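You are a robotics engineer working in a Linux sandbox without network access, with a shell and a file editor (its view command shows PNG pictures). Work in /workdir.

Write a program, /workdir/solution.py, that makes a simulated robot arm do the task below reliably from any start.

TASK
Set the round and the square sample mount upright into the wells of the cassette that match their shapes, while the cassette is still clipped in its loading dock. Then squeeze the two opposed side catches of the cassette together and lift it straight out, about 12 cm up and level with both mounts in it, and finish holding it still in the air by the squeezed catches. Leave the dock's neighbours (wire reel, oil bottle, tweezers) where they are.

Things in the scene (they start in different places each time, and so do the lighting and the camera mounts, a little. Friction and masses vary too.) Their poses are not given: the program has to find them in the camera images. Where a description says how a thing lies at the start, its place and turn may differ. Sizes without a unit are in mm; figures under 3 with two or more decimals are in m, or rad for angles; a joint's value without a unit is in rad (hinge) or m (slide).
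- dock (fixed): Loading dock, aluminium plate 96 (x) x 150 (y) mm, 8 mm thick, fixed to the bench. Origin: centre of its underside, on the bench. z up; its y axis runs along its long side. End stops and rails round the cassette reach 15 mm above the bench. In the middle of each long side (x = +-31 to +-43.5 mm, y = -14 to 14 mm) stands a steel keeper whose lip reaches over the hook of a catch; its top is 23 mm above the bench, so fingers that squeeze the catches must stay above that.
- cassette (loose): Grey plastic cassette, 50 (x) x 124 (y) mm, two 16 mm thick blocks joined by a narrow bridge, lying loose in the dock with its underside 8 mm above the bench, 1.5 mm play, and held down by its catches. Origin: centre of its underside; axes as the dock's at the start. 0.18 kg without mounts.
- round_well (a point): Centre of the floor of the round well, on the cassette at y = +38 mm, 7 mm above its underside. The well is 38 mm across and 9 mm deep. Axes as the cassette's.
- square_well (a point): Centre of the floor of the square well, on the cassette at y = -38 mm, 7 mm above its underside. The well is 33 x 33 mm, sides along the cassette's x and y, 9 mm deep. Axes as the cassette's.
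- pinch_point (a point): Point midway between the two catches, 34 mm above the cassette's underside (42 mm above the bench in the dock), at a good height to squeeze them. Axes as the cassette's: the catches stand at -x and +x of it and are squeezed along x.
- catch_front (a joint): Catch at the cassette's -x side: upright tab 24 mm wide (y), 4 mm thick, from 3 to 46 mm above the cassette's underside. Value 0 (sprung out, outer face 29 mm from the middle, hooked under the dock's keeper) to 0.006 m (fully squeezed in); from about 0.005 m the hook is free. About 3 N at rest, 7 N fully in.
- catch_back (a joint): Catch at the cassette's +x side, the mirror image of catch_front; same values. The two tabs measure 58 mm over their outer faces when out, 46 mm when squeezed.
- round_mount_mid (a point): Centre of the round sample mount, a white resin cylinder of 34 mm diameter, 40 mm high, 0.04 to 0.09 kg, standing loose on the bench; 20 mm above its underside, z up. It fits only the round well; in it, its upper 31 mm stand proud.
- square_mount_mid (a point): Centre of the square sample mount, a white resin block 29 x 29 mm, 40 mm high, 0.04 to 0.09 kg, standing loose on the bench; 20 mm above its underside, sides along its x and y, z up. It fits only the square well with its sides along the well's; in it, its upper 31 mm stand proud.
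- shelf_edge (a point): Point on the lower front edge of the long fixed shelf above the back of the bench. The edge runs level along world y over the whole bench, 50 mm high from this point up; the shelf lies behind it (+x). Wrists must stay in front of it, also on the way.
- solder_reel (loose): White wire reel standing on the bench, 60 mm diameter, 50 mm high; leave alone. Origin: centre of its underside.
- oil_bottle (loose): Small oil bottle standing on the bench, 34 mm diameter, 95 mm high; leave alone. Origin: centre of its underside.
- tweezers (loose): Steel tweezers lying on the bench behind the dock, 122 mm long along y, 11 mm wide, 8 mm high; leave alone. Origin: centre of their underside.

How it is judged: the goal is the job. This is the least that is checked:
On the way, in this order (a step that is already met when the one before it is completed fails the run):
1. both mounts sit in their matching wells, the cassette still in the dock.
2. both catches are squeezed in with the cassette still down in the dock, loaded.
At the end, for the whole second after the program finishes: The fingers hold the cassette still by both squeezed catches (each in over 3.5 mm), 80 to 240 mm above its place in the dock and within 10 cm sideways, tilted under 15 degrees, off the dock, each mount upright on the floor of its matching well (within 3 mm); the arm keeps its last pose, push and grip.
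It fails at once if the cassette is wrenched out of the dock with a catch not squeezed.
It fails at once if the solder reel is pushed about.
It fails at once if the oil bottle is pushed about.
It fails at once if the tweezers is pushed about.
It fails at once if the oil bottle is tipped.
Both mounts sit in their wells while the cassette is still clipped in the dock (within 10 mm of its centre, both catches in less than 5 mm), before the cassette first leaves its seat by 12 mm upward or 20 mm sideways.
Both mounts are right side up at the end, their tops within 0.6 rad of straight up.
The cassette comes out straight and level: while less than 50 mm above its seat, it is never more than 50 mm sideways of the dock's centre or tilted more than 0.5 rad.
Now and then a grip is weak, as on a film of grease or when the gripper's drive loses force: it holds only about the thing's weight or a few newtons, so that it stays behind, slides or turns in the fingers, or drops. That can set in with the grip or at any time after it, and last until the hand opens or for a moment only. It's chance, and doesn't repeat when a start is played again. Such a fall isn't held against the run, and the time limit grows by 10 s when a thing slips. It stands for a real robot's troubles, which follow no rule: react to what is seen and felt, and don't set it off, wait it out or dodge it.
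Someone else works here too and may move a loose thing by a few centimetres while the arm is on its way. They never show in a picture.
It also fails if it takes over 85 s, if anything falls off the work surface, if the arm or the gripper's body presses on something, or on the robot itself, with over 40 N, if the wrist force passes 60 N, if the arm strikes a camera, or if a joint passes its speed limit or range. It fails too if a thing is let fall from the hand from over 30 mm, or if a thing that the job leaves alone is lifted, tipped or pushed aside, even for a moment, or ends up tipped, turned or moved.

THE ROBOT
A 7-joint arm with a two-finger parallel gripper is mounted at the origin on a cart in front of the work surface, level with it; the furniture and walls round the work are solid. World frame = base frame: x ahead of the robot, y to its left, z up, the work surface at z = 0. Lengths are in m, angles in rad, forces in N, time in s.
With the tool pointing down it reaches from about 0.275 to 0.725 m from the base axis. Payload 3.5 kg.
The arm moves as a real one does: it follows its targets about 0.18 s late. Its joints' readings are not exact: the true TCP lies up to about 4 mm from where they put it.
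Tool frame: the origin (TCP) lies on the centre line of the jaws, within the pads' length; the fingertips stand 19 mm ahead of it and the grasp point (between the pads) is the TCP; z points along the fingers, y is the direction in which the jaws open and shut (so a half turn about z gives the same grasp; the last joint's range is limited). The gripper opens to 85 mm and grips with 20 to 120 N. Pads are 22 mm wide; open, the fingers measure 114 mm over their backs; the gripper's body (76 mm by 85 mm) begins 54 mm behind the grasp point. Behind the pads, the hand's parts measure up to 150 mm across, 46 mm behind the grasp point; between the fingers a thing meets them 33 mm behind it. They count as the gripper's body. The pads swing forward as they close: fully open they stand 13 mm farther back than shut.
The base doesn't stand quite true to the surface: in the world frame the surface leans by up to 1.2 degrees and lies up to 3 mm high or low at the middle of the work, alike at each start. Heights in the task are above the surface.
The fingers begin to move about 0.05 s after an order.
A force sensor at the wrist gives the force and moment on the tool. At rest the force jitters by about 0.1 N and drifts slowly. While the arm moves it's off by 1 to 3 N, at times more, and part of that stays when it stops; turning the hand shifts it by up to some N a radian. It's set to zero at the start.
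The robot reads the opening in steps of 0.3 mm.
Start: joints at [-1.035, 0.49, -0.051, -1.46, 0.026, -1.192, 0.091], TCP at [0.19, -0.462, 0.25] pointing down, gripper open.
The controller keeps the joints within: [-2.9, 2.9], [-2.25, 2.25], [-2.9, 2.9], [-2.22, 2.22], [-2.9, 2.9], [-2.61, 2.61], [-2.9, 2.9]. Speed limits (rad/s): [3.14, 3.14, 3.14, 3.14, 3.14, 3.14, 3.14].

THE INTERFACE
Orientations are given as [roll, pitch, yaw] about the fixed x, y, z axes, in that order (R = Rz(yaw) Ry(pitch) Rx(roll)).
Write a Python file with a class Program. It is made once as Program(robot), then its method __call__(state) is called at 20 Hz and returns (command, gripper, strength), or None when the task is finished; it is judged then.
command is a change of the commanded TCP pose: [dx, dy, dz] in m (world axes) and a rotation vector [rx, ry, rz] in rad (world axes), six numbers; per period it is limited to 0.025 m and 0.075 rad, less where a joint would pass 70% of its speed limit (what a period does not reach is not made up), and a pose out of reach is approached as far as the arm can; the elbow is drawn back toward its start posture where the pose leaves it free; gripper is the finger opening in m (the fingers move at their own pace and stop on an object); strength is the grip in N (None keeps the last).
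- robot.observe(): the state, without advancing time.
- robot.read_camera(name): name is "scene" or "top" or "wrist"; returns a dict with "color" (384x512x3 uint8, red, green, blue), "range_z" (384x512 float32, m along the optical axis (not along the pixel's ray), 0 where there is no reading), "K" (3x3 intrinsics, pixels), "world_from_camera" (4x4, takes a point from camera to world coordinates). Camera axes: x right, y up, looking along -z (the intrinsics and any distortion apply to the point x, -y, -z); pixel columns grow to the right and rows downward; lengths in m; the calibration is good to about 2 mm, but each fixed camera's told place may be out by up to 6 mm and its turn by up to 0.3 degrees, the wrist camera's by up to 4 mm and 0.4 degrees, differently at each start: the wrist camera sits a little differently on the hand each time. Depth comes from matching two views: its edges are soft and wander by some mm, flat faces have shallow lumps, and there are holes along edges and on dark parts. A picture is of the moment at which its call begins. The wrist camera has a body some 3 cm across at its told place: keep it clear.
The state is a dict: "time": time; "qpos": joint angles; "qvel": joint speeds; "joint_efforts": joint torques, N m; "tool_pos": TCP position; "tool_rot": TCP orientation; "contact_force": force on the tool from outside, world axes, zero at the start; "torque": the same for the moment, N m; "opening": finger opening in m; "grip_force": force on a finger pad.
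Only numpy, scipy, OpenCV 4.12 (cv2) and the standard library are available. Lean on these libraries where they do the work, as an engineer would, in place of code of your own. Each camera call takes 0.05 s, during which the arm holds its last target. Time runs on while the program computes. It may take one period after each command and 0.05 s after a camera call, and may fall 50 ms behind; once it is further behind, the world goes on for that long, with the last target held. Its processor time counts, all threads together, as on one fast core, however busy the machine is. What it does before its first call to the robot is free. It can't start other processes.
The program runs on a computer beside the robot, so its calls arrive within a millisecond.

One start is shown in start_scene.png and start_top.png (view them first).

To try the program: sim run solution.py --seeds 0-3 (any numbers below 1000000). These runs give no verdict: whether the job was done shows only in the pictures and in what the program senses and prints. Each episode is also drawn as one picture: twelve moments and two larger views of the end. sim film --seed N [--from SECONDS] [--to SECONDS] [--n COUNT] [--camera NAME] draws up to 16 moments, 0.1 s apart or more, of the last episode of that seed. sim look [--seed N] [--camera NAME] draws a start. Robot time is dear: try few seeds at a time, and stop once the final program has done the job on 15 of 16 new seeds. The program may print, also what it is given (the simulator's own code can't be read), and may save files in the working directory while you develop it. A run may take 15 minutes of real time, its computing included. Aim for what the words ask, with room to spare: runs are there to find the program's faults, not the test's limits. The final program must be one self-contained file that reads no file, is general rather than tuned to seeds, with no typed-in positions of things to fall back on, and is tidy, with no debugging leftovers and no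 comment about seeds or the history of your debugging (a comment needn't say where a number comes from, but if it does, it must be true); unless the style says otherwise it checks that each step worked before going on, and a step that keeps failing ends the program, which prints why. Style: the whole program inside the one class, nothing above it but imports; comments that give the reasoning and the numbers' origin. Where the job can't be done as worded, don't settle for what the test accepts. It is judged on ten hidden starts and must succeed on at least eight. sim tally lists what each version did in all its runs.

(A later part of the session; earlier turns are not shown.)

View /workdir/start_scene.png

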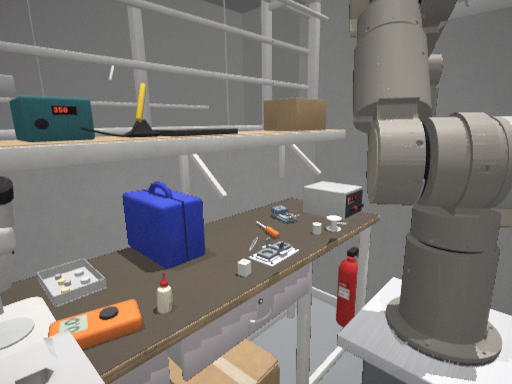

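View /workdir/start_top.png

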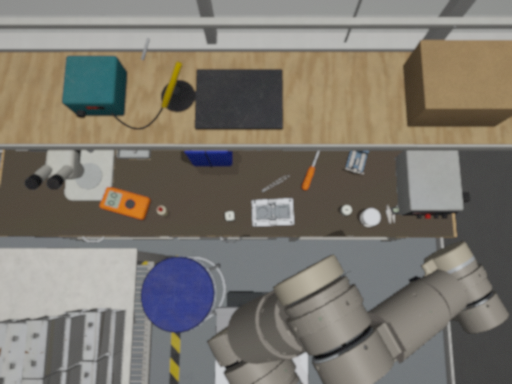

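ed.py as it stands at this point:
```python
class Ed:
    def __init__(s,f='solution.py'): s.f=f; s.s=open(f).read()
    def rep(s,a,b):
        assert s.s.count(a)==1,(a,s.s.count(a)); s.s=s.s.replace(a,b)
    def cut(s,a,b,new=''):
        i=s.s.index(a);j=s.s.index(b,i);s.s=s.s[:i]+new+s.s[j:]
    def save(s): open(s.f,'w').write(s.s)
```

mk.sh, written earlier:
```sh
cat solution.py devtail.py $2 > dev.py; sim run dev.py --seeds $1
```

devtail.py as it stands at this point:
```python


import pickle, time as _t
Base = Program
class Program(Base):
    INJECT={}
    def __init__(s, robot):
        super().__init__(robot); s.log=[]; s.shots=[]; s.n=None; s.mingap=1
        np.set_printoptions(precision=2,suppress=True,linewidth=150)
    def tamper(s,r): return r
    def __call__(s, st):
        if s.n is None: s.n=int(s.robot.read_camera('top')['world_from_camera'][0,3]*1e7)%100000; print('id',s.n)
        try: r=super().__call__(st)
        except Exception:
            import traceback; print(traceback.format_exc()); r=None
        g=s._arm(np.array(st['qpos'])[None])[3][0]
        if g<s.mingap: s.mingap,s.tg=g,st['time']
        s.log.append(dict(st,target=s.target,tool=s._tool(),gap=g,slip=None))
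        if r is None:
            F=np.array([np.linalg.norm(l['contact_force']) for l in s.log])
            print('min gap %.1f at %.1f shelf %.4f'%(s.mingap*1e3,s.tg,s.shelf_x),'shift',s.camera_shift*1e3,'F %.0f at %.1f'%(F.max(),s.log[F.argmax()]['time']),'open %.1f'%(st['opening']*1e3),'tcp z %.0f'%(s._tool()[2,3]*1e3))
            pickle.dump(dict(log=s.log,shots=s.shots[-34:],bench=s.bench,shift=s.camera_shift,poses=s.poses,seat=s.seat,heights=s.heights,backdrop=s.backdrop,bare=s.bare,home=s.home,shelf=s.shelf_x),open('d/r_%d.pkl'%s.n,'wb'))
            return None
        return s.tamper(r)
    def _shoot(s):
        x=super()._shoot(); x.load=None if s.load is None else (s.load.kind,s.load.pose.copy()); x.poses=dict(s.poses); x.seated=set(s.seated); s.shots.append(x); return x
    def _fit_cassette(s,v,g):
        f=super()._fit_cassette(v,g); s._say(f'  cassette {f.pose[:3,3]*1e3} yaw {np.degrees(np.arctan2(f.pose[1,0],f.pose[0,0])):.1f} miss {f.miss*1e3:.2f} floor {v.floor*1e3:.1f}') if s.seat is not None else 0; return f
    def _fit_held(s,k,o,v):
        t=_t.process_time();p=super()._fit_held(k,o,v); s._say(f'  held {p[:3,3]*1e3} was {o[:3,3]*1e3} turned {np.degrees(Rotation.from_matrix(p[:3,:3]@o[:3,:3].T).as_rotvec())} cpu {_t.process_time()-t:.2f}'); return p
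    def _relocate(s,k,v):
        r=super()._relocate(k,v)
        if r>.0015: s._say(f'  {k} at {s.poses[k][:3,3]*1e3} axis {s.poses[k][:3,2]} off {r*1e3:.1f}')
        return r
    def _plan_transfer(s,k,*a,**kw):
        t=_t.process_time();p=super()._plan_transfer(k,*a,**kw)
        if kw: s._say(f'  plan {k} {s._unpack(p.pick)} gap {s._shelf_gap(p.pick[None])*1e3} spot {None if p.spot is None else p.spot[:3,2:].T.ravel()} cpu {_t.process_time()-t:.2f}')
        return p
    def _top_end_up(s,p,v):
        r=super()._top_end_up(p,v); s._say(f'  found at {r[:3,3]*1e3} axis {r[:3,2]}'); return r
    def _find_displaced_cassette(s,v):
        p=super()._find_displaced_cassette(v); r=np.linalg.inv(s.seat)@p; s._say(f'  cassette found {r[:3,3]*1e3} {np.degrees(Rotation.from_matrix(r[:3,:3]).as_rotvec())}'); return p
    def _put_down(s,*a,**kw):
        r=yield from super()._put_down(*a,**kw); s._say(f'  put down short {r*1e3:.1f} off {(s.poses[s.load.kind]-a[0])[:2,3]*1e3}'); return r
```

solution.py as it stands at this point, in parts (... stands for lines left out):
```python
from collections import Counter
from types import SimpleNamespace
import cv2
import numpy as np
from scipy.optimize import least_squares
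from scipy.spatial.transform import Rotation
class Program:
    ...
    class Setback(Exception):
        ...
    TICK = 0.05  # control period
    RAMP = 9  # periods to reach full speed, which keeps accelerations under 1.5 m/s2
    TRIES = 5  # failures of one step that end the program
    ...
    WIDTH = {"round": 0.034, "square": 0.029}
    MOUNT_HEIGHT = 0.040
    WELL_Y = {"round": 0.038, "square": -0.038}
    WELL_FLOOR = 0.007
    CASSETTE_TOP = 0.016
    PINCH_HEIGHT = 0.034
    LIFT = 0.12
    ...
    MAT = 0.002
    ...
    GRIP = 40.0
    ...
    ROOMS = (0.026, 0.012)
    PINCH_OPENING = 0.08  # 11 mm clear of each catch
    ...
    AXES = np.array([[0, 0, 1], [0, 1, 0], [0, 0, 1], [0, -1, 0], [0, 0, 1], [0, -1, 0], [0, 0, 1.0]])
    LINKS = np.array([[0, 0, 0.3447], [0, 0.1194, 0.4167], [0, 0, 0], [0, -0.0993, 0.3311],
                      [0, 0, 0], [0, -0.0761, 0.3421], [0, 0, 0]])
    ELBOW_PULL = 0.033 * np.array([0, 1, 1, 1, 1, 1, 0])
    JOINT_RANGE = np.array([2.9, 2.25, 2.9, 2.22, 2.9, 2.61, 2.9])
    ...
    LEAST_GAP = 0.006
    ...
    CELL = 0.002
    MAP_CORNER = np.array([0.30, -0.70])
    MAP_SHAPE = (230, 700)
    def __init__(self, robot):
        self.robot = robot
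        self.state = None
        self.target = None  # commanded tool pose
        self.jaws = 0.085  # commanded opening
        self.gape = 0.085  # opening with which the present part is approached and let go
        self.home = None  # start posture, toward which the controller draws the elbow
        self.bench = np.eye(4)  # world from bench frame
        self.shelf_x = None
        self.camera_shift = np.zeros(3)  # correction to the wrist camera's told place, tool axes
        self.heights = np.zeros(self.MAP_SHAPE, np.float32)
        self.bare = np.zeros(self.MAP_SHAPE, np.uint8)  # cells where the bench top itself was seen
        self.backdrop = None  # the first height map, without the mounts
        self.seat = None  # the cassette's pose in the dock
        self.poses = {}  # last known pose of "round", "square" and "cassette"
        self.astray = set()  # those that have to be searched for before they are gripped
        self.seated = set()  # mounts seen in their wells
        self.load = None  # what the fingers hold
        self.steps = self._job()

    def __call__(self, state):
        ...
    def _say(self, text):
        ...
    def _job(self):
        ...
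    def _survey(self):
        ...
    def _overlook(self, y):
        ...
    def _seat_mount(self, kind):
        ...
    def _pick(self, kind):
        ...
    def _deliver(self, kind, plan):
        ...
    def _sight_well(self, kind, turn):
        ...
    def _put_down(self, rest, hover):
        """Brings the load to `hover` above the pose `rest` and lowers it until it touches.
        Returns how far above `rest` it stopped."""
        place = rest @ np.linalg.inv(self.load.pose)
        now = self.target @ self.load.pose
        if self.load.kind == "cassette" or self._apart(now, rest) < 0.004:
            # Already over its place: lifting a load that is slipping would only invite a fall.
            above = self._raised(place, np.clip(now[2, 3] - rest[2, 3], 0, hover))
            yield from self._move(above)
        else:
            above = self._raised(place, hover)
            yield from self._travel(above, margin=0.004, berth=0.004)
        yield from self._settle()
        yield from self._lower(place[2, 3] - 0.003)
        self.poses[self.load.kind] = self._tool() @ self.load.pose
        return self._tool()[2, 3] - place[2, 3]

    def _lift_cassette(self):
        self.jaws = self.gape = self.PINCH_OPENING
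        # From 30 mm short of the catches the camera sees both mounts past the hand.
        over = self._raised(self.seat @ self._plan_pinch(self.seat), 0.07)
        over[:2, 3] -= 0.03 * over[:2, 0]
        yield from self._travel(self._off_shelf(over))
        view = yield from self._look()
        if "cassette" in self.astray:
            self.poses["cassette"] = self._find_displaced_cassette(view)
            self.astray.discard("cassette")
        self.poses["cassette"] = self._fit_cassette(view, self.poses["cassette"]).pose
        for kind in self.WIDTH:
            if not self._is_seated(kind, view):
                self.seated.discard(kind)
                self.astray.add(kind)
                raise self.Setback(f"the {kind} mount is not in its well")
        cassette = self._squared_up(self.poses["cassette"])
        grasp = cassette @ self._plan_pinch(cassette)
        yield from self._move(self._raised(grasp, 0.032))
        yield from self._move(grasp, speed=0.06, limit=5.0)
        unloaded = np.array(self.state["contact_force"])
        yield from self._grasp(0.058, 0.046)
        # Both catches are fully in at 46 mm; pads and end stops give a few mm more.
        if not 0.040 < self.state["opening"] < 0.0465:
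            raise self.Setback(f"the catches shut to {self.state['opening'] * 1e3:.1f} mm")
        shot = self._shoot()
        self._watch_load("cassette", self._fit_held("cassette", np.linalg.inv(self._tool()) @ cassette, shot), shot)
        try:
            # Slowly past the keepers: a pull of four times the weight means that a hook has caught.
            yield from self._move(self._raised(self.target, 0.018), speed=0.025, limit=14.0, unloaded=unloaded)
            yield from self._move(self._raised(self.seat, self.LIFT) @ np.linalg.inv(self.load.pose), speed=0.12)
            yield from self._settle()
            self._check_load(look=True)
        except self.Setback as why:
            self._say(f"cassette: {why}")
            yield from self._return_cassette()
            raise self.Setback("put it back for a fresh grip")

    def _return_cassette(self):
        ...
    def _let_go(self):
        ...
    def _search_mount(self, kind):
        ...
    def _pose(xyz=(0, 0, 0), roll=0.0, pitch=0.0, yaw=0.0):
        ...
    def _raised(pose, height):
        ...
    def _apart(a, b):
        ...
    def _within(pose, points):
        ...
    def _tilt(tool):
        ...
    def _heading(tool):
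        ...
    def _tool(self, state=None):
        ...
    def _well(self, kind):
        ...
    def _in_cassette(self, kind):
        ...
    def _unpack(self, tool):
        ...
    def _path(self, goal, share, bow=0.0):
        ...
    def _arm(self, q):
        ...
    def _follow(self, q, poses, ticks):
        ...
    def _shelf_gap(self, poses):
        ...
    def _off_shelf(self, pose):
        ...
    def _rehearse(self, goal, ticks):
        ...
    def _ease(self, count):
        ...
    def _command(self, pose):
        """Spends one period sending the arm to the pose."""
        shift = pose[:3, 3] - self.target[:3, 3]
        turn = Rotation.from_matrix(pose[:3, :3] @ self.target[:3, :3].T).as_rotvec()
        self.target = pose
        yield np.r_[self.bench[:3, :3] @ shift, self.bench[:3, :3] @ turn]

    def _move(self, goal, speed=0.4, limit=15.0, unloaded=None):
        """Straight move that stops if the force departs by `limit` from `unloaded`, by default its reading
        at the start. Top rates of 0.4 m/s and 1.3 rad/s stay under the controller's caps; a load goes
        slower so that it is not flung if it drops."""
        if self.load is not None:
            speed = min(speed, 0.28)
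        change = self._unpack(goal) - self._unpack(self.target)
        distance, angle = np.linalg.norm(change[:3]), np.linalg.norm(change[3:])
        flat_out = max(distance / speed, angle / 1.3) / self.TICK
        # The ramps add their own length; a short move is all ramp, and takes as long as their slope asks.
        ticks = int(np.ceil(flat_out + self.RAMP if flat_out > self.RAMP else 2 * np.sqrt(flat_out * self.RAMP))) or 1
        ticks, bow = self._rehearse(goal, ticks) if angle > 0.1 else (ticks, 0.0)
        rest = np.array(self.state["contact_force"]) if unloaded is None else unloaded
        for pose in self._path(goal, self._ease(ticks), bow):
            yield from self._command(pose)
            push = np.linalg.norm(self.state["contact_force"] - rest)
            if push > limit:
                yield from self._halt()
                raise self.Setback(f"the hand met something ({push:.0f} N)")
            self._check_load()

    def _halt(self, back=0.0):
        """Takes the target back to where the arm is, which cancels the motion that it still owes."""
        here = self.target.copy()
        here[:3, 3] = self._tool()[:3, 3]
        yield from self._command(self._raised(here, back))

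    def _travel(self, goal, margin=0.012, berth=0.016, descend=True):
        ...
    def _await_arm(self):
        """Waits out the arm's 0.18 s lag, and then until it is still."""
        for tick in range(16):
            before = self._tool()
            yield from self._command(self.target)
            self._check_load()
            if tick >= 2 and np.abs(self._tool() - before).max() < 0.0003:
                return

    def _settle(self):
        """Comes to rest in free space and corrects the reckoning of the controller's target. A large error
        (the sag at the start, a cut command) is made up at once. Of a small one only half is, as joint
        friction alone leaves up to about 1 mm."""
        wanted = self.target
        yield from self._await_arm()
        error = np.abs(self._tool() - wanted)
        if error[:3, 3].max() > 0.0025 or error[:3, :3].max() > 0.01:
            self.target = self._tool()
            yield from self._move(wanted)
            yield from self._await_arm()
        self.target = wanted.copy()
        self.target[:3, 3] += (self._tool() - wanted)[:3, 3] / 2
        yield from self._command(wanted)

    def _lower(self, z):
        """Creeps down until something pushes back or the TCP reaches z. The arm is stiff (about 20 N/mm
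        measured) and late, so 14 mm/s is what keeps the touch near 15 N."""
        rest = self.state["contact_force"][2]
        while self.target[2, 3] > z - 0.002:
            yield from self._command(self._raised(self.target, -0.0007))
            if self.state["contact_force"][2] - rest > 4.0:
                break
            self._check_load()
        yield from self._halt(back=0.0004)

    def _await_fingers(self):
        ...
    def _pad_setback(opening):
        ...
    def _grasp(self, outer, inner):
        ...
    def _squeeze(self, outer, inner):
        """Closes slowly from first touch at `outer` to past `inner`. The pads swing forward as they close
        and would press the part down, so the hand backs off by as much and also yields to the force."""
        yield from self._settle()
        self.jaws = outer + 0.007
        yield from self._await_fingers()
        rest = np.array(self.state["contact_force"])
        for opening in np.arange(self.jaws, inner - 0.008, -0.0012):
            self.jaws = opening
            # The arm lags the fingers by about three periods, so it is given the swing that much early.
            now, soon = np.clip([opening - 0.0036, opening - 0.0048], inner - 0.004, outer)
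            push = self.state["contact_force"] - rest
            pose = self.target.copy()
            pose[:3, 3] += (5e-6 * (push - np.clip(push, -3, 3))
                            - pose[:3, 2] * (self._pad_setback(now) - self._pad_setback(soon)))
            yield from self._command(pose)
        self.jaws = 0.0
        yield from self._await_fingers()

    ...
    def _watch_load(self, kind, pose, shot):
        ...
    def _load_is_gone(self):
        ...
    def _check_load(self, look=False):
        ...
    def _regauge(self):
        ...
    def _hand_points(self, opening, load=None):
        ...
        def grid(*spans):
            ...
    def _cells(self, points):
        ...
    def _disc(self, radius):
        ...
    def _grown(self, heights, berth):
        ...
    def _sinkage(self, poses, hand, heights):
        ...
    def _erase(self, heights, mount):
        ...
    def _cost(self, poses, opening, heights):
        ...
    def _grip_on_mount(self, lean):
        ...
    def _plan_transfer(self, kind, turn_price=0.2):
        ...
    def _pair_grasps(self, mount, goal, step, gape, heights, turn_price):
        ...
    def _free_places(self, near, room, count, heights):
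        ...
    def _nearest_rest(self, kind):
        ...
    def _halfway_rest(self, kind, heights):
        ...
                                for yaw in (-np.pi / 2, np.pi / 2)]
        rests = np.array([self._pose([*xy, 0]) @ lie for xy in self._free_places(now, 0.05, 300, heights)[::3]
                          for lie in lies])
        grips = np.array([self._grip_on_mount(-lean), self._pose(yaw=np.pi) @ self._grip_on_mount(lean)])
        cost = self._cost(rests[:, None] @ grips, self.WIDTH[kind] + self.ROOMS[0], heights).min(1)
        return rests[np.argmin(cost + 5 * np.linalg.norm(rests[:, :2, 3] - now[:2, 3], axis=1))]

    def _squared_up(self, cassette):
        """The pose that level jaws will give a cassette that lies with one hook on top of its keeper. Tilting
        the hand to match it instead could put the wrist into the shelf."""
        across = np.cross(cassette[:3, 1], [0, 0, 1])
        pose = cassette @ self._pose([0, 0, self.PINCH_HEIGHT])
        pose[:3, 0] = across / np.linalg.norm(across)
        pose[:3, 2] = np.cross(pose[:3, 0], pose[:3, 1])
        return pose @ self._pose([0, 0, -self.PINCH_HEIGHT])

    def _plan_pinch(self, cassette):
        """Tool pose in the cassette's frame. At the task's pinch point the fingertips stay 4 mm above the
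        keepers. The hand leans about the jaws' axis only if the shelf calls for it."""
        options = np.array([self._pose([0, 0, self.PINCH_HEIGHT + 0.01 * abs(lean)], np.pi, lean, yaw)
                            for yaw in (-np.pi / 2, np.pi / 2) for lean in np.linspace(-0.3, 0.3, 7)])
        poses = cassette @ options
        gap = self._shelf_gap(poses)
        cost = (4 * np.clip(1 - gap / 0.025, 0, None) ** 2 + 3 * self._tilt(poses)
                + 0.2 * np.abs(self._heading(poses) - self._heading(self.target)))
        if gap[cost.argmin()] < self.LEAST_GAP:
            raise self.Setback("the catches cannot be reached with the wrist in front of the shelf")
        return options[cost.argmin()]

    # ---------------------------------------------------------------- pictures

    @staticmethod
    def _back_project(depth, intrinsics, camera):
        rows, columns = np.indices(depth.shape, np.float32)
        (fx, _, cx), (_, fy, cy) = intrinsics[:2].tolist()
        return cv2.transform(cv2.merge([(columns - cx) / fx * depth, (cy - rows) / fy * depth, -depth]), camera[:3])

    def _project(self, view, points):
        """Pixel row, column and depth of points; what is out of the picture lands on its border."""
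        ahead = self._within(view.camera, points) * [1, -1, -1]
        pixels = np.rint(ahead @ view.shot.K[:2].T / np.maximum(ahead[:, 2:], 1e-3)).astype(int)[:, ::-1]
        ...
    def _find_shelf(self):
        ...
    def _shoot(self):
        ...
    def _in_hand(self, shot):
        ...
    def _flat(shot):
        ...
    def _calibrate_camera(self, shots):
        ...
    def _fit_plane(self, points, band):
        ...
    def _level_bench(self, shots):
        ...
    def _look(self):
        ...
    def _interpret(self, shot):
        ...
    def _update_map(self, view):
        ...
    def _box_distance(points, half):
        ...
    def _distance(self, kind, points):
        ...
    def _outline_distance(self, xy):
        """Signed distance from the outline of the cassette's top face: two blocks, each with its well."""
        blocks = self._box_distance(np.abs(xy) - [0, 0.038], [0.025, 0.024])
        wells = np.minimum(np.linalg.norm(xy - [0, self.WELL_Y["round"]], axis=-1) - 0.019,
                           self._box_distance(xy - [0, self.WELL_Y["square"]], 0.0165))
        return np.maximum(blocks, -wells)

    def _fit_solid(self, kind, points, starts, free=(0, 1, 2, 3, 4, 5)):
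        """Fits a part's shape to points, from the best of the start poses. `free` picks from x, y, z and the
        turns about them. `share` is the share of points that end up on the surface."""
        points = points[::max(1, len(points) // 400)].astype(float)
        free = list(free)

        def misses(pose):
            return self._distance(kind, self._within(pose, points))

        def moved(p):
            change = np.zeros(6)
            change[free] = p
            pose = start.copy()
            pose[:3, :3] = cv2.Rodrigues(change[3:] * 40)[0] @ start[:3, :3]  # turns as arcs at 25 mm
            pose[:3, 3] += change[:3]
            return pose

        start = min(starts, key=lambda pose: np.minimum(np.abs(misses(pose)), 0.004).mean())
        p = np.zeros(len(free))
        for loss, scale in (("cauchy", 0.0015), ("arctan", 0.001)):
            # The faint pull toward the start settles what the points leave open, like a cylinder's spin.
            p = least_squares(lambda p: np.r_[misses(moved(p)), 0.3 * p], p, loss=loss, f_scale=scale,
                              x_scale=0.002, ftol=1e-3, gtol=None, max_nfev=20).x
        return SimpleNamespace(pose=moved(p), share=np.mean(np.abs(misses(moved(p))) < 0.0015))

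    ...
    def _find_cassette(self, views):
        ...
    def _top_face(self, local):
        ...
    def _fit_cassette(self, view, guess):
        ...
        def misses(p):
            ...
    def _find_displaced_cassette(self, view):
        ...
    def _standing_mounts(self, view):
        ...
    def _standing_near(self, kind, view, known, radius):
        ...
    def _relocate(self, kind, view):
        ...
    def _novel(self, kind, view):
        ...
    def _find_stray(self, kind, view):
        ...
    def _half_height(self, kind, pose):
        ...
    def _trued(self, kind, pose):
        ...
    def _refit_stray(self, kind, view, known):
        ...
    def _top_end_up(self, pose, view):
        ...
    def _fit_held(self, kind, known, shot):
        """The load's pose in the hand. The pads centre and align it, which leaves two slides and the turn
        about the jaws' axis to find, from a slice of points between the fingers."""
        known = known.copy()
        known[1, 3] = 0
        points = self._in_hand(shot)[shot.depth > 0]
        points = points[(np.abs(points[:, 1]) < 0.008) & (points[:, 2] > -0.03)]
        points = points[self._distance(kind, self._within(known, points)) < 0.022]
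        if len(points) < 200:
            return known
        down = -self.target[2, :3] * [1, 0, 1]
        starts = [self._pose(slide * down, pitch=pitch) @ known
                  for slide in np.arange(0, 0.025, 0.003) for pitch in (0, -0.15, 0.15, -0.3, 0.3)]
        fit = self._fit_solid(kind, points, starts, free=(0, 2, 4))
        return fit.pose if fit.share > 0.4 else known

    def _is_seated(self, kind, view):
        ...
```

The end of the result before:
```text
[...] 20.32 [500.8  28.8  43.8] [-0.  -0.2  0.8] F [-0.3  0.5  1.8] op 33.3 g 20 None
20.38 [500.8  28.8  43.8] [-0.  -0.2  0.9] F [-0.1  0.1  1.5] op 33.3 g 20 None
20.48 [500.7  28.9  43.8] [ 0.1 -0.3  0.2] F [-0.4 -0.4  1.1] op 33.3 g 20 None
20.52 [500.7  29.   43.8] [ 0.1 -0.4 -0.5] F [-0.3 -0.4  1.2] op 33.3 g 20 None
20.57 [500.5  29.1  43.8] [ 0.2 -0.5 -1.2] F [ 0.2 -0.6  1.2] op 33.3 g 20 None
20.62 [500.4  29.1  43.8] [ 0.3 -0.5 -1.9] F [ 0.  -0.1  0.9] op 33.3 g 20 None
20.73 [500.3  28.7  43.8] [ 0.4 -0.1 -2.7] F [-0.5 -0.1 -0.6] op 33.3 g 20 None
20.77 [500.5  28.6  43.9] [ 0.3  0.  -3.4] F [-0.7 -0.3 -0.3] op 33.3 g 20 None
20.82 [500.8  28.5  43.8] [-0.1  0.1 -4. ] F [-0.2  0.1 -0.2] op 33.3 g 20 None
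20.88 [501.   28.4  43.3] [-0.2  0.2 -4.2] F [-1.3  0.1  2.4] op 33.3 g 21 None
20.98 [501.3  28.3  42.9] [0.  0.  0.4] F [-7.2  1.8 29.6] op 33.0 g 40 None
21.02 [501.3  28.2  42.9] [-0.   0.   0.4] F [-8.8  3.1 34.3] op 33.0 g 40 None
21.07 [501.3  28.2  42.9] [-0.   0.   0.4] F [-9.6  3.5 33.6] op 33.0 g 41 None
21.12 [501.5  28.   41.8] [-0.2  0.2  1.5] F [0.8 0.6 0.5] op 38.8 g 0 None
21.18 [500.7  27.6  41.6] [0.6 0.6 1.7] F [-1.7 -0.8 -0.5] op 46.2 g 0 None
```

```bash
cd /workdir; python3 - <<'E'
from ed import Ed
e=Ed()
e.cut("    def _squared_up","    # ---------------------------------------------------------------- pictures",'''    def _plan_pinch(self, cassette):
        """Tool pose in the cassette's frame. At the task's pinch point the fingertips stay 4 mm above the
        keepers; a tilted hand grips higher to keep that. It leans about the jaws' axis only if the shelf
        calls for it. If a fallen cassette lies with one hook on top of its keeper, the hand matches that
        slant as far as the shelf allows."""
        slant = np.arcsin(cassette[2, 0])
        options = np.array([self._pose([0, 0, self.PINCH_HEIGHT + 0.01 * abs(lean) + 0.025 * abs(slant - skew)], pitch=skew)
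                            @ self._pose(roll=np.pi, pitch=lean, yaw=yaw)
                            for skew in np.linspace(0, slant, 4) for yaw in (-np.pi / 2, np.pi / 2)
                            for lean in np.linspace(-0.3, 0.3, 7)])
        poses = cassette @ options
        gap = self._shelf_gap(poses)
        cost = (4 * np.clip(1 - gap / 0.025, 0, None) ** 2 + 3 * self._tilt(poses) + 6 * np.abs(options[:, 2, 1])
                + 0.2 * np.abs(self._heading(poses) - self._heading(self.target)))
        cost[gap < self.LEAST_GAP] = np.inf
        if not np.isfinite(cost.min()):
            raise self.Setback("the catches cannot be reached with the wrist in front of the shelf")
        return options[cost.argmin()]

''')
e.cut('''        cassette = self._squared_up''','''            yield from self._move(self._raised(self.seat, self.LIFT)''','''        cassette = self.poses["cassette"]
        pinch = self._plan_pinch(cassette)
        yield from self._move(cassette @ self._raised(pinch, 0.032))
        yield from self._move(cassette @ pinch, speed=0.06, limit=5.0)
        # Pads that meet the tabs askew stop wider, by about the 25 mm of overlap times the angle.
        wider = 0.025 * abs(pinch[2, 1])
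        yield from self._grasp(0.058 + wider, 0.046)
        # Both catches are fully in at 46 mm; pads and end stops give a few mm more.
        if not 0.040 < self.state["opening"] < 0.0465 + wider:
            raise self.Setback(f"the catches shut to {self.state['opening'] * 1e3:.1f} mm")
        shot = self._shoot()
        self._watch_load("cassette", self._fit_held("cassette", np.linalg.inv(self._tool()) @ cassette, shot), shot)
        try:
            # Slowly past the keepers: a pull of four times the weight means that a hook has caught.
            yield from self._move(self._raised(self.target, 0.018), speed=0.025, limit=14.0)
''')
e.rep("limit=15.0, unloaded=None):","limit=15.0):")
e.rep('''        """Straight move that stops if the force departs by `limit` from `unloaded`, by default its reading
        at the start. Top rates of 0.4 m/s and 1.3 rad/s stay under the controller's caps; a load goes
        slower so that it is not flung if it drops."""''','''        """Straight move that stops at a push of `limit`, or of 5 N more than it began with. Top rates of
        0.4 m/s and 1.3 rad/s stay under the controller's caps; a load goes slower so that it is not flung
        if it drops."""''')
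e.rep('''        rest = np.array(self.state["contact_force"]) if unloaded is None else unloaded
''','''        limit = max(limit, np.linalg.norm(self._push()) + 5.0)
''')
e.rep('''push = np.linalg.norm(self.state["contact_force"] - rest)''','''push = np.linalg.norm(self._push())''')
e.rep('''    def _halt(''','''    def _push(self):
        """Force on the tool since it last stood free, which takes out the sensor's drift."""
        return self.state["contact_force"] - self.free_force

    def _halt(''')
e.rep('''        self.target = wanted.copy()
''','''        self.free_force = np.array(self.state["contact_force"])
        self.target = wanted.copy()
''')
e.rep('''        self.home = None''','''        self.free_force = np.zeros(3)  # the sensor's reading when the hand last stood free
        self.home = None''')
e.rep('''        rest = self.state["contact_force"][2]
        while self.target[2, 3] > z - 0.002:''','''        while self.target[2, 3] > z:''')
e.rep('''if self.state["contact_force"][2] - rest > 4.0:''','''if self._push()[2] > 4.0:''')
e.rep('''            self._check_load()
        yield from self._halt(back=0.0004)''','''            self._check_load()
        else:
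            return (yield from self._await_arm())
        yield from self._halt(back=0.0004)''') if 0 else 0
e.rep("until something pushes back or the TCP reaches z.","until something pushes back or the target reaches z.")
e.rep('''        rest = np.array(self.state["contact_force"])
        for opening''','''        for opening''')
e.rep('''            push = self.state["contact_force"] - rest
''','''            push = self._push()
''')
e.cut('''        now = self.target @ self.load.pose''','''        self.poses[self.load.kind] = self._tool() @ self.load.pose
        return''','''        now = self.target @ self.load.pose
        height = now[2, 3] - rest[2, 3]
        over_it = self.load.kind == "cassette" or self._apart(now, rest) < 0.004
        # A greasy load slides up between the pads instead of pushing back, and may be down already.
        if not over_it or height > 0.001:
            if over_it:  # lifting a load that is slipping would only invite a fall
                yield from self._move(self._raised(place, min(height, hover)))
            else:
                yield from self._travel(self._raised(place, hover), margin=0.004, berth=0.004)
            yield from self._settle()
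            yield from self._lower(place[2, 3] - 0.0045)  # the arm trails the target by 2.5 mm
''')
e.cut('''        """The load's pose in the hand.''','''        if len(points) < 200:
            return known''','''        """The load's pose in the hand, from a slice of points between the fingers. The pads centre and align
        it, which leaves two slides and the turn about the jaws' axis to find, unless they hold it askew."""
        askew = abs(known[1, 2]) > 0.04
        known = known if askew else self._pose([0, -known[1, 3], 0]) @ known
        points = self._in_hand(shot)[shot.depth > 0]
        points = points[(np.abs(points[:, 1]) < (0.02 if askew else 0.008)) & (points[:, 2] > -0.03)]
        points = points[self._distance(kind, self._within(known, points)) < 0.022]
''')
e.rep("free=(0, 2, 4))","free=range(6) if askew else (0, 2, 4))")
e.rep("free=(0, 1, 2, 3, 4, 5)):","free=range(6)):")
e.save()
E
sed -i 's/if s.n is None: s.n=int/if st["time"]>84 and not hasattr(s,"dd"): s.dd=1\n        &/' devtail.py; sed -i '/s.dd=1/d' devtail.py
time bash mk.sh 6,10,11 drop.py | grep -v  -e '   cassette \['
```

```text
seed 6: ran (62.36 s, 1.01 s of it while the program computed)
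  peaks (forces smoothed over 0.04 s; joint_speed as a share of its limit): {'wrist_N': 17.75, 'joint_speed': 0.41}
  printed:
    id 1190
      9.9 s    plan square [ 0.56  0.29  0.03 -0.05 -0.09 -0.5 ] gap [32.92] spot [0.   0.   1.   0.52 0.23 0.02] cpu 0.50
     18.1 s    put down short 0.1 off [0.55 0.18]
     19.1 s  square: put down on the bench for a fresh grip
     20.4 s    plan square [ 0.52  0.23  0.03  0.    0.   -2.09] gap [42.09] spot None cpu 0.09
     23.9 s  the grip is only 12 N: gripping afresh
     29.0 s    held [-0.26  0.   13.6 ] was [-0.  -0.  13.5] turned [0.   0.54 0.  ] cpu 0.02
     32.1 s    put down short 0.0 off [ 0.35 -0.02]
     33.4 s  square: in its well
     34.6 s    plan round [ 0.52 -0.18  0.03  0.    0.   -1.97] gap [18.96] spot None cpu 0.19
     41.1 s    held [-0.51  0.   12.9 ] was [ 0.  -0.  13.5] turned [-0.    0.29 -0.  ] cpu 0.02
     43.9 s    put down short -0.1 off [ 0.2 -0.4]
     45.2 s  round: in its well
     49.4 s    held [ 0.64  0.   36.5 ] was [-0.45 -0.18 36.45] turned [ 0.    0.08 -0.  ] cpu 0.05
     52.0 s  INJECT drop at [491.81 -41.3  123.26]
     52.0 s  cassette: the grip fell to 6 N
     52.1 s    held [ 0.6   0.   33.72] was [ 0.64  0.   36.5 ] turned [-0.  -0.1 -0. ] cpu 0.07
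     52.4 s  cassette: it slipped in the fingers
     52.5 s  cassette: it is out of the fingers
     53.9 s    cassette found [-3.57  1.82  5.96] [-0.01 13.61  0.75]
     57.6 s    held [-0.39  0.82 41.21] was [-0.05  2.14 40.87] turned [ 0.28  0.19 -0.08] cpu 0.09
     61.0 s  done: holding the loaded cassette by its catches
    min gap 13.3 at 55.0 shelf 0.6215 shift [-0.48 -1.05  2.2 ] F 20 at 44.0 open 43.6 tcp z 168
seed 10: ran (57.02 s, 1.12 s of it while the program computed)
  peaks (forces smoothed over 0.04 s; joint_speed as a share of its limit): {'wrist_N': 17.32, 'joint_speed': 0.44}
  printed:
    id 49227
      9.8 s    plan square [ 0.58  0.23  0.03 -0.17 -0.11 -0.97] gap [24.73] spot None cpu 0.08
     15.8 s  INJECT drop at [496.84  13.25  99.76]
     15.9 s  square: the grip fell to 0 N
     15.9 s    held [-7.36  0.   48.13] was [-2.63 -0.   14.07] turned [-0.    0.36  0.  ] cpu 0.03
     16.2 s  square: the fingers are closing on nothing
     16.2 s  square: it is out of the fingers
     20.8 s    found at [491.75   4.69  36.63] axis [0.27 0.9  0.35]
     23.1 s    square at [491.56   2.92  36.22] axis [0.28 0.9  0.34] off 1.8
     23.1 s    plan square [ 0.5   0.02  0.05 -0.34  0.1   1.26] gap [36.65] spot None cpu 0.06
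     30.5 s    held [-7.4   0.   18.39] was [-6.65 -0.   18.61] turned [-0.   -0.19  0.  ] cpu 0.04
     33.2 s    put down short 0.2 off [-0.06  0.33]
     34.8 s  square: in its well
     36.7 s    plan round [ 0.49 -0.27  0.03 -0.   -0.    1.17] gap [28.9] spot None cpu 0.14
     43.0 s    held [-0.04  0.   12.74] was [-0.  -0.  13.5] turned [-0.   -0.12 -0.  ] cpu 0.02
     46.2 s    put down short 0.1 off [-0.01 -0.3 ]
     47.5 s  round: in its well
     52.0 s    held [ 0.62  0.   36.25] was [ 0.8   0.04 36.34] turned [ 0.   -0.19 -0.  ] cpu 0.05
     55.5 s  done: holding the loaded cassette by its catches
    min gap 24.5 at 12.2 shelf 0.6230 shift [ 1.97  2.79 -2.98] F 19 at 46.2 open 43.3 tcp z 164
seed 11: ran (48.12 s, 1.07 s of it while the program computed)
  peaks (forces smoothed over 0.04 s; joint_speed as a share of its limit): {'wrist_N': 14.76, 'joint_speed': 0.42}
  printed:
    id 35308
     10.0 s    plan square [ 0.45  0.38  0.03  0.   -0.    2.82] gap [108.34] spot None cpu 0.08
     19.2 s    held [-0.47  0.   13.3 ] was [-0.  -0.  13.5] turned [ 0.   -0.22 -0.  ] cpu 0.02
     22.1 s    put down short -0.1 off [-0.03 -0.25]
     23.8 s  square: in its well
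     25.5 s    plan round [ 0.47 -0.31  0.03 -0.   -0.    1.08] gap [36.65] spot None cpu 0.25
     31.5 s  INJECT drop at [501.98 -97.54 101.53]
     31.6 s  round: the grip fell to 0 N
     31.6 s    held [ 0.55  0.   26.14] was [ 0.  -0.  13.5] turned [-0.   -7.56  0.  ] cpu 0.02
     31.9 s  round: it slipped in the fingers
     32.0 s    held [-4.43  0.   27.21] was [ 0.55  0.   26.14] turned [-0.  -9.3  0. ] cpu 0.02
     33.7 s    held [-4.64  0.   27.18] was [-4.43  0.   27.21] turned [ 0.   -0.35  0.  ] cpu 0.02
     36.9 s    put down short -0.0 off [-0.14 -0.48]
     38.1 s  round: in its well
     43.3 s    held [-0.28  0.   36.8 ] was [ 0.15  0.02 36.74] turned [-0.   -0.22  0.  ] cpu 0.07
     46.8 s  done: holding the loaded cassette by its catches
    min gap 32.6 at 36.9 shelf 0.6168 shift [ 2.62 -0.91 -1.45] F 16 at 36.9 open 43.3 tcp z 164
seed 6 drawn, picture: /workdir/pics/film_64_6.png
seed 10 drawn, picture: /workdir/pics/film_64_10.png
seed 11 drawn, picture: /workdir/pics/film_64_11.png
3 run

real	2m35.733s
user	0m0.067s
sys	0m0.018s
```

View /workdir/pics/film_64_6.png

```bash
cd /workdir; sed -n 1,330p solution.py; awk 'length>120' solution.py; sim tally | tail -8
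```

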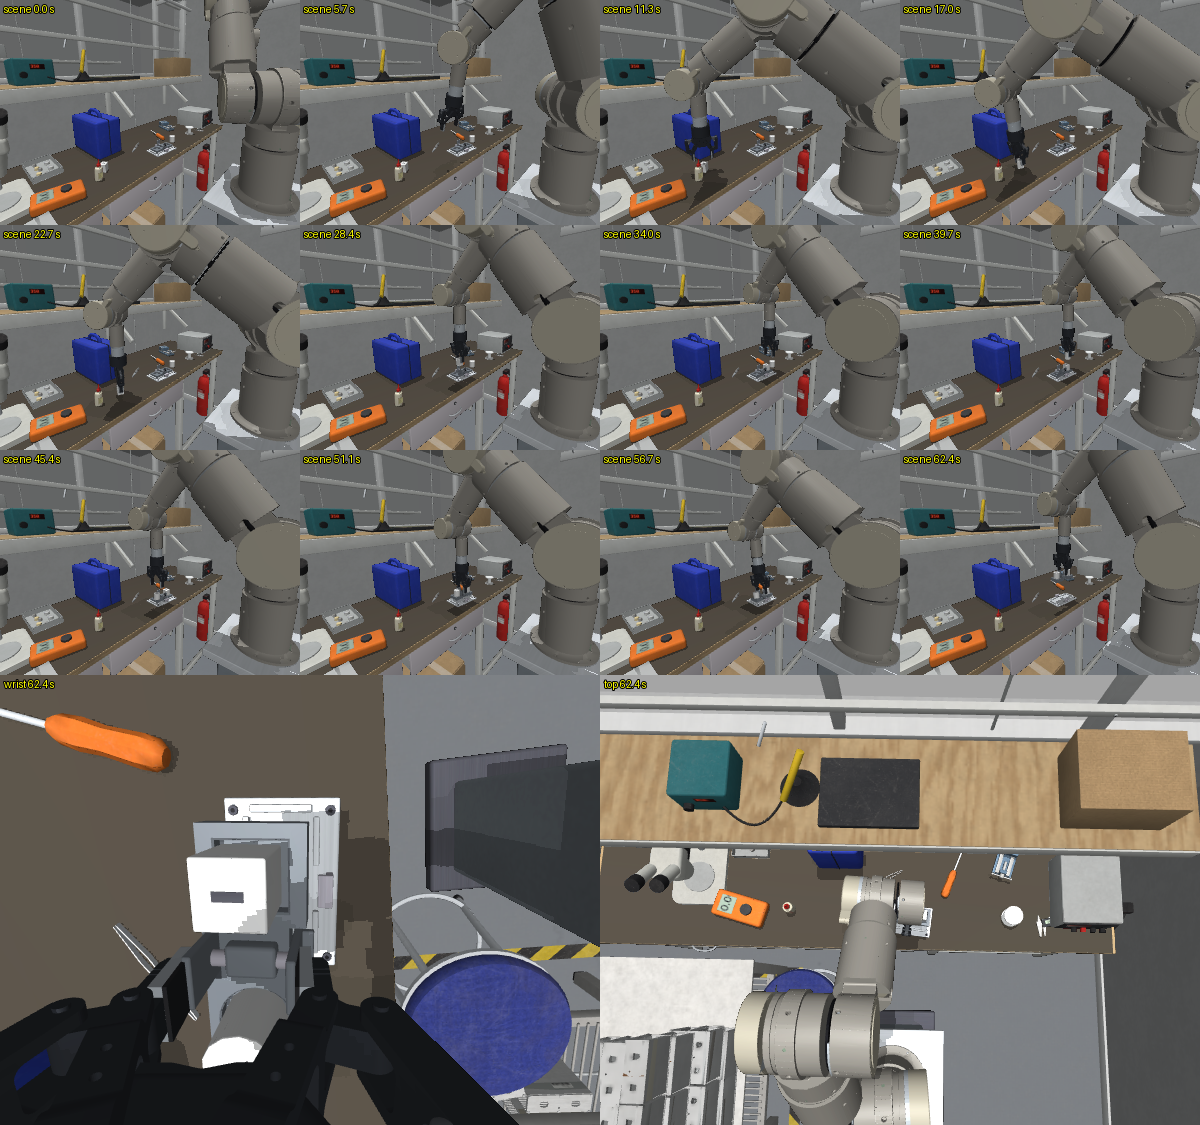

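```text
from collections import Counter
from types import SimpleNamespace

import cv2
import numpy as np
from scipy.optimize import least_squares
from scipy.spatial.transform import Rotation


class Program:
    """Seats both sample mounts in the docked cassette, then lifts the cassette by its catches.

    The job is one generator that yields a command per control period. All poses are 4x4 matrices in
    the bench frame: the world frame, turned and lifted so that the bench is its plane z = 0. Parts
    are found by their shape in the wrist camera's depth, which shadows and lighting do not change.
    """

    class Setback(Exception):
        """A step did not work; the message says why."""

    TICK = 0.05  # control period
    RAMP = 9  # periods to reach full speed, which keeps accelerations under 1.5 m/s2
    TRIES = 5  # failures of one step that end the program

    # Sizes from the task. A mount's frame is at its centre, the cassette's on its underside.
    WIDTH = {"round": 0.034, "square": 0.029}
    MOUNT_HEIGHT = 0.040
    WELL_Y = {"round": 0.038, "square": -0.038}
    WELL_FLOOR = 0.007
    CASSETTE_TOP = 0.016
    PINCH_HEIGHT = 0.034
    LIFT = 0.12
    # In depth pictures every face of the dock stands 2 mm less above the visible bench top than the
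    # task says, so that top is taken to lie 2 mm above the surface that things stand on.
    MAT = 0.002

    # Over ten times the loaded cassette's weight and five times the catches' 7 N.
    GRIP = 40.0
    # Opening beyond a mount's width: 13 mm a side, or 6 mm where a neighbour leaves no more room.
    ROOMS = (0.026, 0.012)
    PINCH_OPENING = 0.08  # 11 mm clear of each catch

    # Joint axes, and the offset from each joint to the next, fitted to the arm's own joint and TCP
    # readings. The controller's pull on the elbow (share per period, joints 2 to 6) was fitted likewise.
    AXES = np.array([[0, 0, 1], [0, 1, 0], [0, 0, 1], [0, -1, 0], [0, 0, 1], [0, -1, 0], [0, 0, 1.0]])
    LINKS = np.array([[0, 0, 0.3447], [0, 0.1194, 0.4167], [0, 0, 0], [0, -0.0993, 0.3311],
                      [0, 0, 0], [0, -0.0761, 0.3421], [0, 0, 0]])
    ELBOW_PULL = 0.033 * np.array([0, 1, 1, 1, 1, 1, 0])
    JOINT_RANGE = np.array([2.9, 2.25, 2.9, 2.22, 2.9, 2.61, 2.9])
    # The shelf's measured place scatters by 2.7 mm between starts. Plans aim for 25 to 30 mm from it.
    LEAST_GAP = 0.006

    # Height map of what stands on the bench, covering the arm's reach in front of the cart.
    CELL = 0.002
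    MAP_CORNER = np.array([0.30, -0.70])
    MAP_SHAPE = (230, 700)

    def __init__(self, robot):
        self.robot = robot
        self.state = None
        self.target = None  # commanded tool pose
        self.jaws = 0.085  # commanded opening
        self.gape = 0.085  # opening with which the present part is approached and let go
        self.free_force = np.zeros(3)  # the sensor's reading when the hand last stood free
        self.home = None  # start posture, toward which the controller draws the elbow
        self.bench = np.eye(4)  # world from bench frame
        self.shelf_x = None
        self.camera_shift = np.zeros(3)  # correction to the wrist camera's told place, tool axes
        self.heights = np.zeros(self.MAP_SHAPE, np.float32)
        self.bare = np.zeros(self.MAP_SHAPE, np.uint8)  # cells where the bench top itself was seen
        self.backdrop = None  # the first height map, without the mounts
        self.seat = None  # the cassette's pose in the dock
        self.poses = {}  # last known pose of "round", "square" and "cassette"
        self.astray = set()  # those that have to be searched for before they are gripped
        self.seated = set()  # mounts seen in their wells
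        self.load = None  # what the fingers hold
        self.steps = self._job()

    def __call__(self, state):
        self.state = state
        try:
            return next(self.steps), self.jaws, self.GRIP
        except StopIteration:
            self._say("done: holding the loaded cassette by its catches")
        except self.Setback as why:
            self._say(f"giving up: {why}")
        return None

    def _say(self, text):
        print(f"{self.state['time']:5.1f} s  {text}")

    # ---------------------------------------------------------------- the job

    def _job(self):
        """Always works on the first thing left to do, so a mount that falls out is seated again."""
        yield from self._survey()
        order = sorted(self.WIDTH, key=lambda kind: self._apart(self.poses[kind], self.target))
        failures = Counter()
        while True:
            kind = next((kind for kind in order if kind not in self.seated), "cassette")
            try:
                if kind == "cassette":
                    return (yield from self._lift_cassette())
                yield from self._seat_mount(kind)
            except self.Setback as why:
                self._say(f"{kind}: {why}")
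                failures[kind] += 1
                if self.load is not None:
                    raise self.Setback(f"{kind}: cannot put it down, and letting go would drop it")
                if failures[kind] == self.TRIES:
                    raise self.Setback(f"{kind}: failed {self.TRIES} times")
                self.astray.add(kind)
                yield from self._let_go()

    def _survey(self):
        """Maps the reachable strip of bench from four overlapping wrist views and finds the parts."""
        self.home = np.array(self.state["qpos"])
        self.shelf_x = self._find_shelf()
        self.target = self._tool()
        shots = []
        for y in (-0.33, -0.11, 0.11, 0.33):
            yield from self._move(self._overlook(y))
            yield from self._settle()
            shots.append(self._shoot())
        self._calibrate_camera(shots)
        self._level_bench(shots)
        self.target = np.linalg.inv(self.bench) @ self.target
        views = [self._interpret(shot) for shot in shots]
        self.seat = self.poses["cassette"] = self._find_cassette(views)
        # Every place is seen within 0.55 rad of the vertical once; more slanted views blur the shape.
        sightings = [s for view in views for s in self._standing_mounts(view) if s.slant < 0.55]
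        square = max(sightings, key=lambda s: s.squareness, default=None)
        others = [s for s in sightings if self._apart(s.pose, square.pose) > 0.06]
        if not others:
            raise self.Setback("two mounts are not to be seen on the bench")
        self.poses.update(square=square.pose, round=min(others, key=lambda s: s.squareness).pose)
        self.backdrop = self.heights.copy()
        for sighting in sightings:
            self._erase(self.backdrop, sighting.pose)

    def _overlook(self, y):
        """Pose from which the camera, tilted 0.28 rad on the hand, looks about straight down on the
        strip between the bench's front and the shelf."""
        return self._pose([self.shelf_x - 0.185, y, 0.19], pitch=-0.25) @ self._pose(roll=np.pi)

    def _seat_mount(self, kind):
        if kind in self.astray:
            yield from self._search_mount(kind)
        if kind not in self.seated:
            for _ in range(self.TRIES):
                plan = yield from self._pick(kind)
                in_well = yield from self._deliver(kind, plan)
                yield from self._let_go()
                if in_well:
                    break
                self._say(f"{kind}: put down on the bench for a fresh grip")
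            if not self._is_seated(kind, (yield from self._look())):
                raise self.Setback("it is not upright on the floor of its well")
        self.seated.add(kind)
        self.poses[kind] = self._well(kind)
        self._say(f"{kind}: in its well")

    def _pick(self, kind):
        """Grips a mount. Someone may move it meanwhile, so it is looked at again from 75 mm above the
        grasp and once more with the fingertips just above it."""
        for _ in range(self.TRIES):
            plan = self._plan_transfer(kind)
            self.jaws = self.gape = plan.gape
            yield from self._travel(self._off_shelf(self._raised(plan.pick, 0.075)))
            if self._relocate(kind, (yield from self._look())) > 0.008:
                continue
            plan = self._plan_transfer(kind, turn_price=1.0)
            self.jaws = self.gape = plan.gape
            yield from self._travel(self._raised(plan.pick, 0.036), margin=0.002, berth=0.002)
            if self._relocate(kind, (yield from self._look())) < 0.004:
                break
        else:
            raise self.Setback("it does not stay in one place")
        plan.pick[:3, 3] = (self.poses[kind] @ plan.grip)[:3, 3]
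        yield from self._move(plan.pick, speed=0.06, limit=5.0)
        yield from self._grasp(plan.span, self.WIDTH[kind])
        # The pads give about 1.5 mm under the grip.
        if not self.WIDTH[kind] - 0.0035 < self.state["opening"] < plan.span + 0.001:
            raise self.Setback(f"the fingers shut to {self.state['opening'] * 1e3:.1f} mm")
        self._erase(self.heights, self.poses[kind])
        self._watch_load(kind, np.linalg.inv(plan.grip), self._shoot())
        return plan

    def _deliver(self, kind, plan):
        """Carries the held mount to its well, or to the bench if the plan says so or the grip proves
        weak while the well is still far. Returns whether it went into the well."""
        spot, sighted = plan.spot, False
        for attempt in range(2 * self.TRIES):
            try:
                if spot is not None:
                    yield from self._put_down(spot, hover=0.008)
                    self.poses[kind] = spot
                    return False
                if not sighted:
                    yield from self._sight_well(kind, plan.turn)
                    sighted = True
                rest = self._well(kind) @ plan.turn
                short = yield from self._put_down(rest, hover=0.014)  # 5 mm above the 9 mm deep well
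                if short < 0.004:
                    return True
                sighted = False
                raise self.Setback(f"it stopped {short * 1e3:.1f} mm above the well's floor")
            except self.Setback as why:
                self._say(f"{kind}: {why}")
            yield from self._regauge()
            if spot is None and (self._apart(self.poses[kind], self._well(kind)) > 0.09 or attempt > 3):
                spot = self._nearest_rest(kind)
        raise self.Setback("it keeps slipping or catching")

    def _sight_well(self, kind, turn):
        """Measures the well and the held mount in one picture, so that errors in the camera's place and
        the joints' readings cancel. The hand stops 50 mm short so that the mount does not hide the well."""
        place = self._well(kind) @ turn @ np.linalg.inv(self.load.pose)
        stand_off = self._raised(place, 0.025)
        stand_off[:2, 3] -= 0.05 * place[:2, 0] / np.linalg.norm(place[:2, 0])
        yield from self._travel(self._off_shelf(stand_off), descend=False)
        view = yield from self._look()
        self.poses["cassette"] = self._fit_cassette(view, self.poses["cassette"]).pose
        self._watch_load(kind, self._fit_held(kind, self.load.pose, view.shot), view.shot)

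    def _put_down(self, rest, hover):
        """Brings the load to `hover` above the pose `rest` and lowers it until it touches.
        Returns how far above `rest` it stopped."""
        place = rest @ np.linalg.inv(self.load.pose)
        now = self.target @ self.load.pose
        height = now[2, 3] - rest[2, 3]
        over_it = self.load.kind == "cassette" or self._apart(now, rest) < 0.004
        # A greasy load slides up between the pads instead of pushing back, and may be down already.
        if not over_it or height > 0.001:
            if over_it:  # lifting a load that is slipping would only invite a fall
                yield from self._move(self._raised(place, min(height, hover)))
            else:
                yield from self._travel(self._raised(place, hover), margin=0.004, berth=0.004)
            yield from self._settle()
            yield from self._lower(place[2, 3] - 0.0045)  # the arm trails the target by 2.5 mm
        self.poses[self.load.kind] = self._tool() @ self.load.pose
        return self._tool()[2, 3] - place[2, 3]

    def _lift_cassette(self):
        self.jaws = self.gape = self.PINCH_OPENING
        # From 30 mm short of the catches the camera sees both mounts past the hand.
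        over = self._raised(self.seat @ self._plan_pinch(self.seat), 0.07)
        over[:2, 3] -= 0.03 * over[:2, 0]
        yield from self._travel(self._off_shelf(over))
        view = yield from self._look()
        if "cassette" in self.astray:
            self.poses["cassette"] = self._find_displaced_cassette(view)
            self.astray.discard("cassette")
        self.poses["cassette"] = self._fit_cassette(view, self.poses["cassette"]).pose
        for kind in self.WIDTH:
            if not self._is_seated(kind, view):
                self.seated.discard(kind)
                self.astray.add(kind)
                raise self.Setback(f"the {kind} mount is not in its well")
        cassette = self.poses["cassette"]
        pinch = self._plan_pinch(cassette)
        yield from self._move(cassette @ self._raised(pinch, 0.032))
        yield from self._move(cassette @ pinch, speed=0.06, limit=5.0)
        # Pads that meet the tabs askew stop wider, by about the 25 mm of overlap times the angle.
        wider = 0.025 * abs(pinch[2, 1])
        yield from self._grasp(0.058 + wider, 0.046)
        # Both catches are fully in at 46 mm; pads and end stops give a few mm more.
        if not 0.040 < self.state["opening"] < 0.0465 + wider:
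            raise self.Setback(f"the catches shut to {self.state['opening'] * 1e3:.1f} mm")
        shot = self._shoot()
        self._watch_load("cassette", self._fit_held("cassette", np.linalg.inv(self._tool()) @ cassette, shot), shot)
        try:
            # Slowly past the keepers: a pull of four times the weight means that a hook has caught.
            yield from self._move(self._raised(self.target, 0.018), speed=0.025, limit=14.0)
            yield from self._move(self._raised(self.seat, self.LIFT) @ np.linalg.inv(self.load.pose), speed=0.12)
            yield from self._settle()
            self._check_load(look=True)
        except self.Setback as why:
            self._say(f"cassette: {why}")
            yield from self._return_cassette()
            raise self.Setback("put it back for a fresh grip")

    def _return_cassette(self):
        for _ in range(2 * self.TRIES):
            yield from self._regauge()
            try:
                # It goes slowly from 20 mm up, as hooks that have sprung out would land on the keepers.
                yield from self._put_down(self.seat, hover=0.02)
            except self.Setback as why:
                self._say(f"cassette: {why}")
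            else:
                self.load = None
                return
        raise self.Setback("it keeps slipping or catching")

    def _let_go(self):
        """Opens no wider than was planned for, as neighbours may be close, and rises clear."""
        self.load = None
        self.jaws = self.gape
        yield from self._await_fingers()
        if self.target[2, 3] < 0.10:
            yield from self._move(self._raised(self.target, 0.105 - self.target[2, 3]), limit=30.0)

    def _search_mount(self, kind):
        """Finds a mount that was dropped or moved: in its well, standing, or fallen over."""
        view = yield from self._look()  # mostly it is still right below the hand
        seated = self._is_seated(kind, view)
        pose = self._well(kind) if seated else self._standing_near(kind, view, self.poses[kind], 0.08)
        for y in np.clip(self.poses[kind][1, 3] + np.array([0.0, 0.16, -0.16]), -0.38, 0.38):
            if pose is None:
                yield from self._travel(self._overlook(y))
                view = yield from self._look()
                seated = self._is_seated(kind, view)
                pose = self._well(kind) if seated else self._find_stray(kind, view)
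        if pose is None:
            raise self.Setback("it is nowhere to be seen")
        if abs(pose[2, 2]) < 0.7:
            # A mount on its side shows an end face only to a camera set off along its axis.
            along = pose[:2, 2] / np.linalg.norm(pose[:2, 2]) * np.sign(pose[0, 2])
            eye = self._pose([*(pose[:2, 3] - 0.1 * along), 0.11], roll=np.pi,
                             yaw=np.arctan2(along[1], along[0]) - np.copysign(np.pi / 2, along[1]))
            eye[:2, 3] -= 0.04 * eye[:2, 0] + 0.025 * eye[:2, 1]
            yield from self._travel(self._off_shelf(eye))
            view = yield from self._look()
            pose = self._refit_stray(kind, view, pose)
        self.poses[kind] = self._top_end_up(pose, view)
        self.astray.discard(kind)
        if seated and self.poses[kind][2, 2] > 0:
            self.seated.add(kind)

            price = np.where(gap > self.LEAST_GAP, 4 * np.clip(1 - gap / 0.03, 0, None) ** 2, np.inf) + 1.5 * self._tilt(poses)
        pick_cost = self._cost(picks, gape, heights) + turn_price * np.abs(self._heading(picks) - self._heading(self.target))
        options = np.array([self._pose([0, 0, self.PINCH_HEIGHT + 0.01 * abs(lean) + 0.025 * abs(slant - skew)], pitch=skew)
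        marked = np.percentile(shade[radius < 0.005], 5) < 0.85 * np.percentile(shade[np.abs(radius - 0.009) < 0.001], 30)
version 7, dev.py: 4 runs, on seeds 20-23; peak wrist force 19 N, highest fall 0 mm, largest shift of a thing to be left alone 0 mm
version 8, dev.py: 4 runs, on seeds 19,21-23; peak wrist force 12 N, highest fall 0 mm, largest shift of a thing to be left alone 0 mm
version 9, dev.py: 4 runs, on seeds 4-7; peak wrist force 18 N, highest fall 27 mm, largest shift of a thing to be left alone 0 mm
version 10, dev.py: 4 runs, on seeds 6-9; peak wrist force 27 N, highest fall 33 mm, largest shift of a thing to be left alone 0 mm
version 11, dev.py: 4 runs, on seeds 6-7,10-11; peak wrist force 34 N, highest fall 65 mm, largest shift of a thing to be left alone 0 mm
version 12, dev.py: 4 runs, on seeds 10-13; peak wrist force 2 N, highest fall 0 mm, largest shift of a thing to be left alone 0 mm
version 13, dev.py: 3 runs, on seeds 6,10-11; peak wrist force 18 N, highest fall 65 mm, largest shift of a thing to be left alone 0 mm
The program as it stands hasn't run.
```

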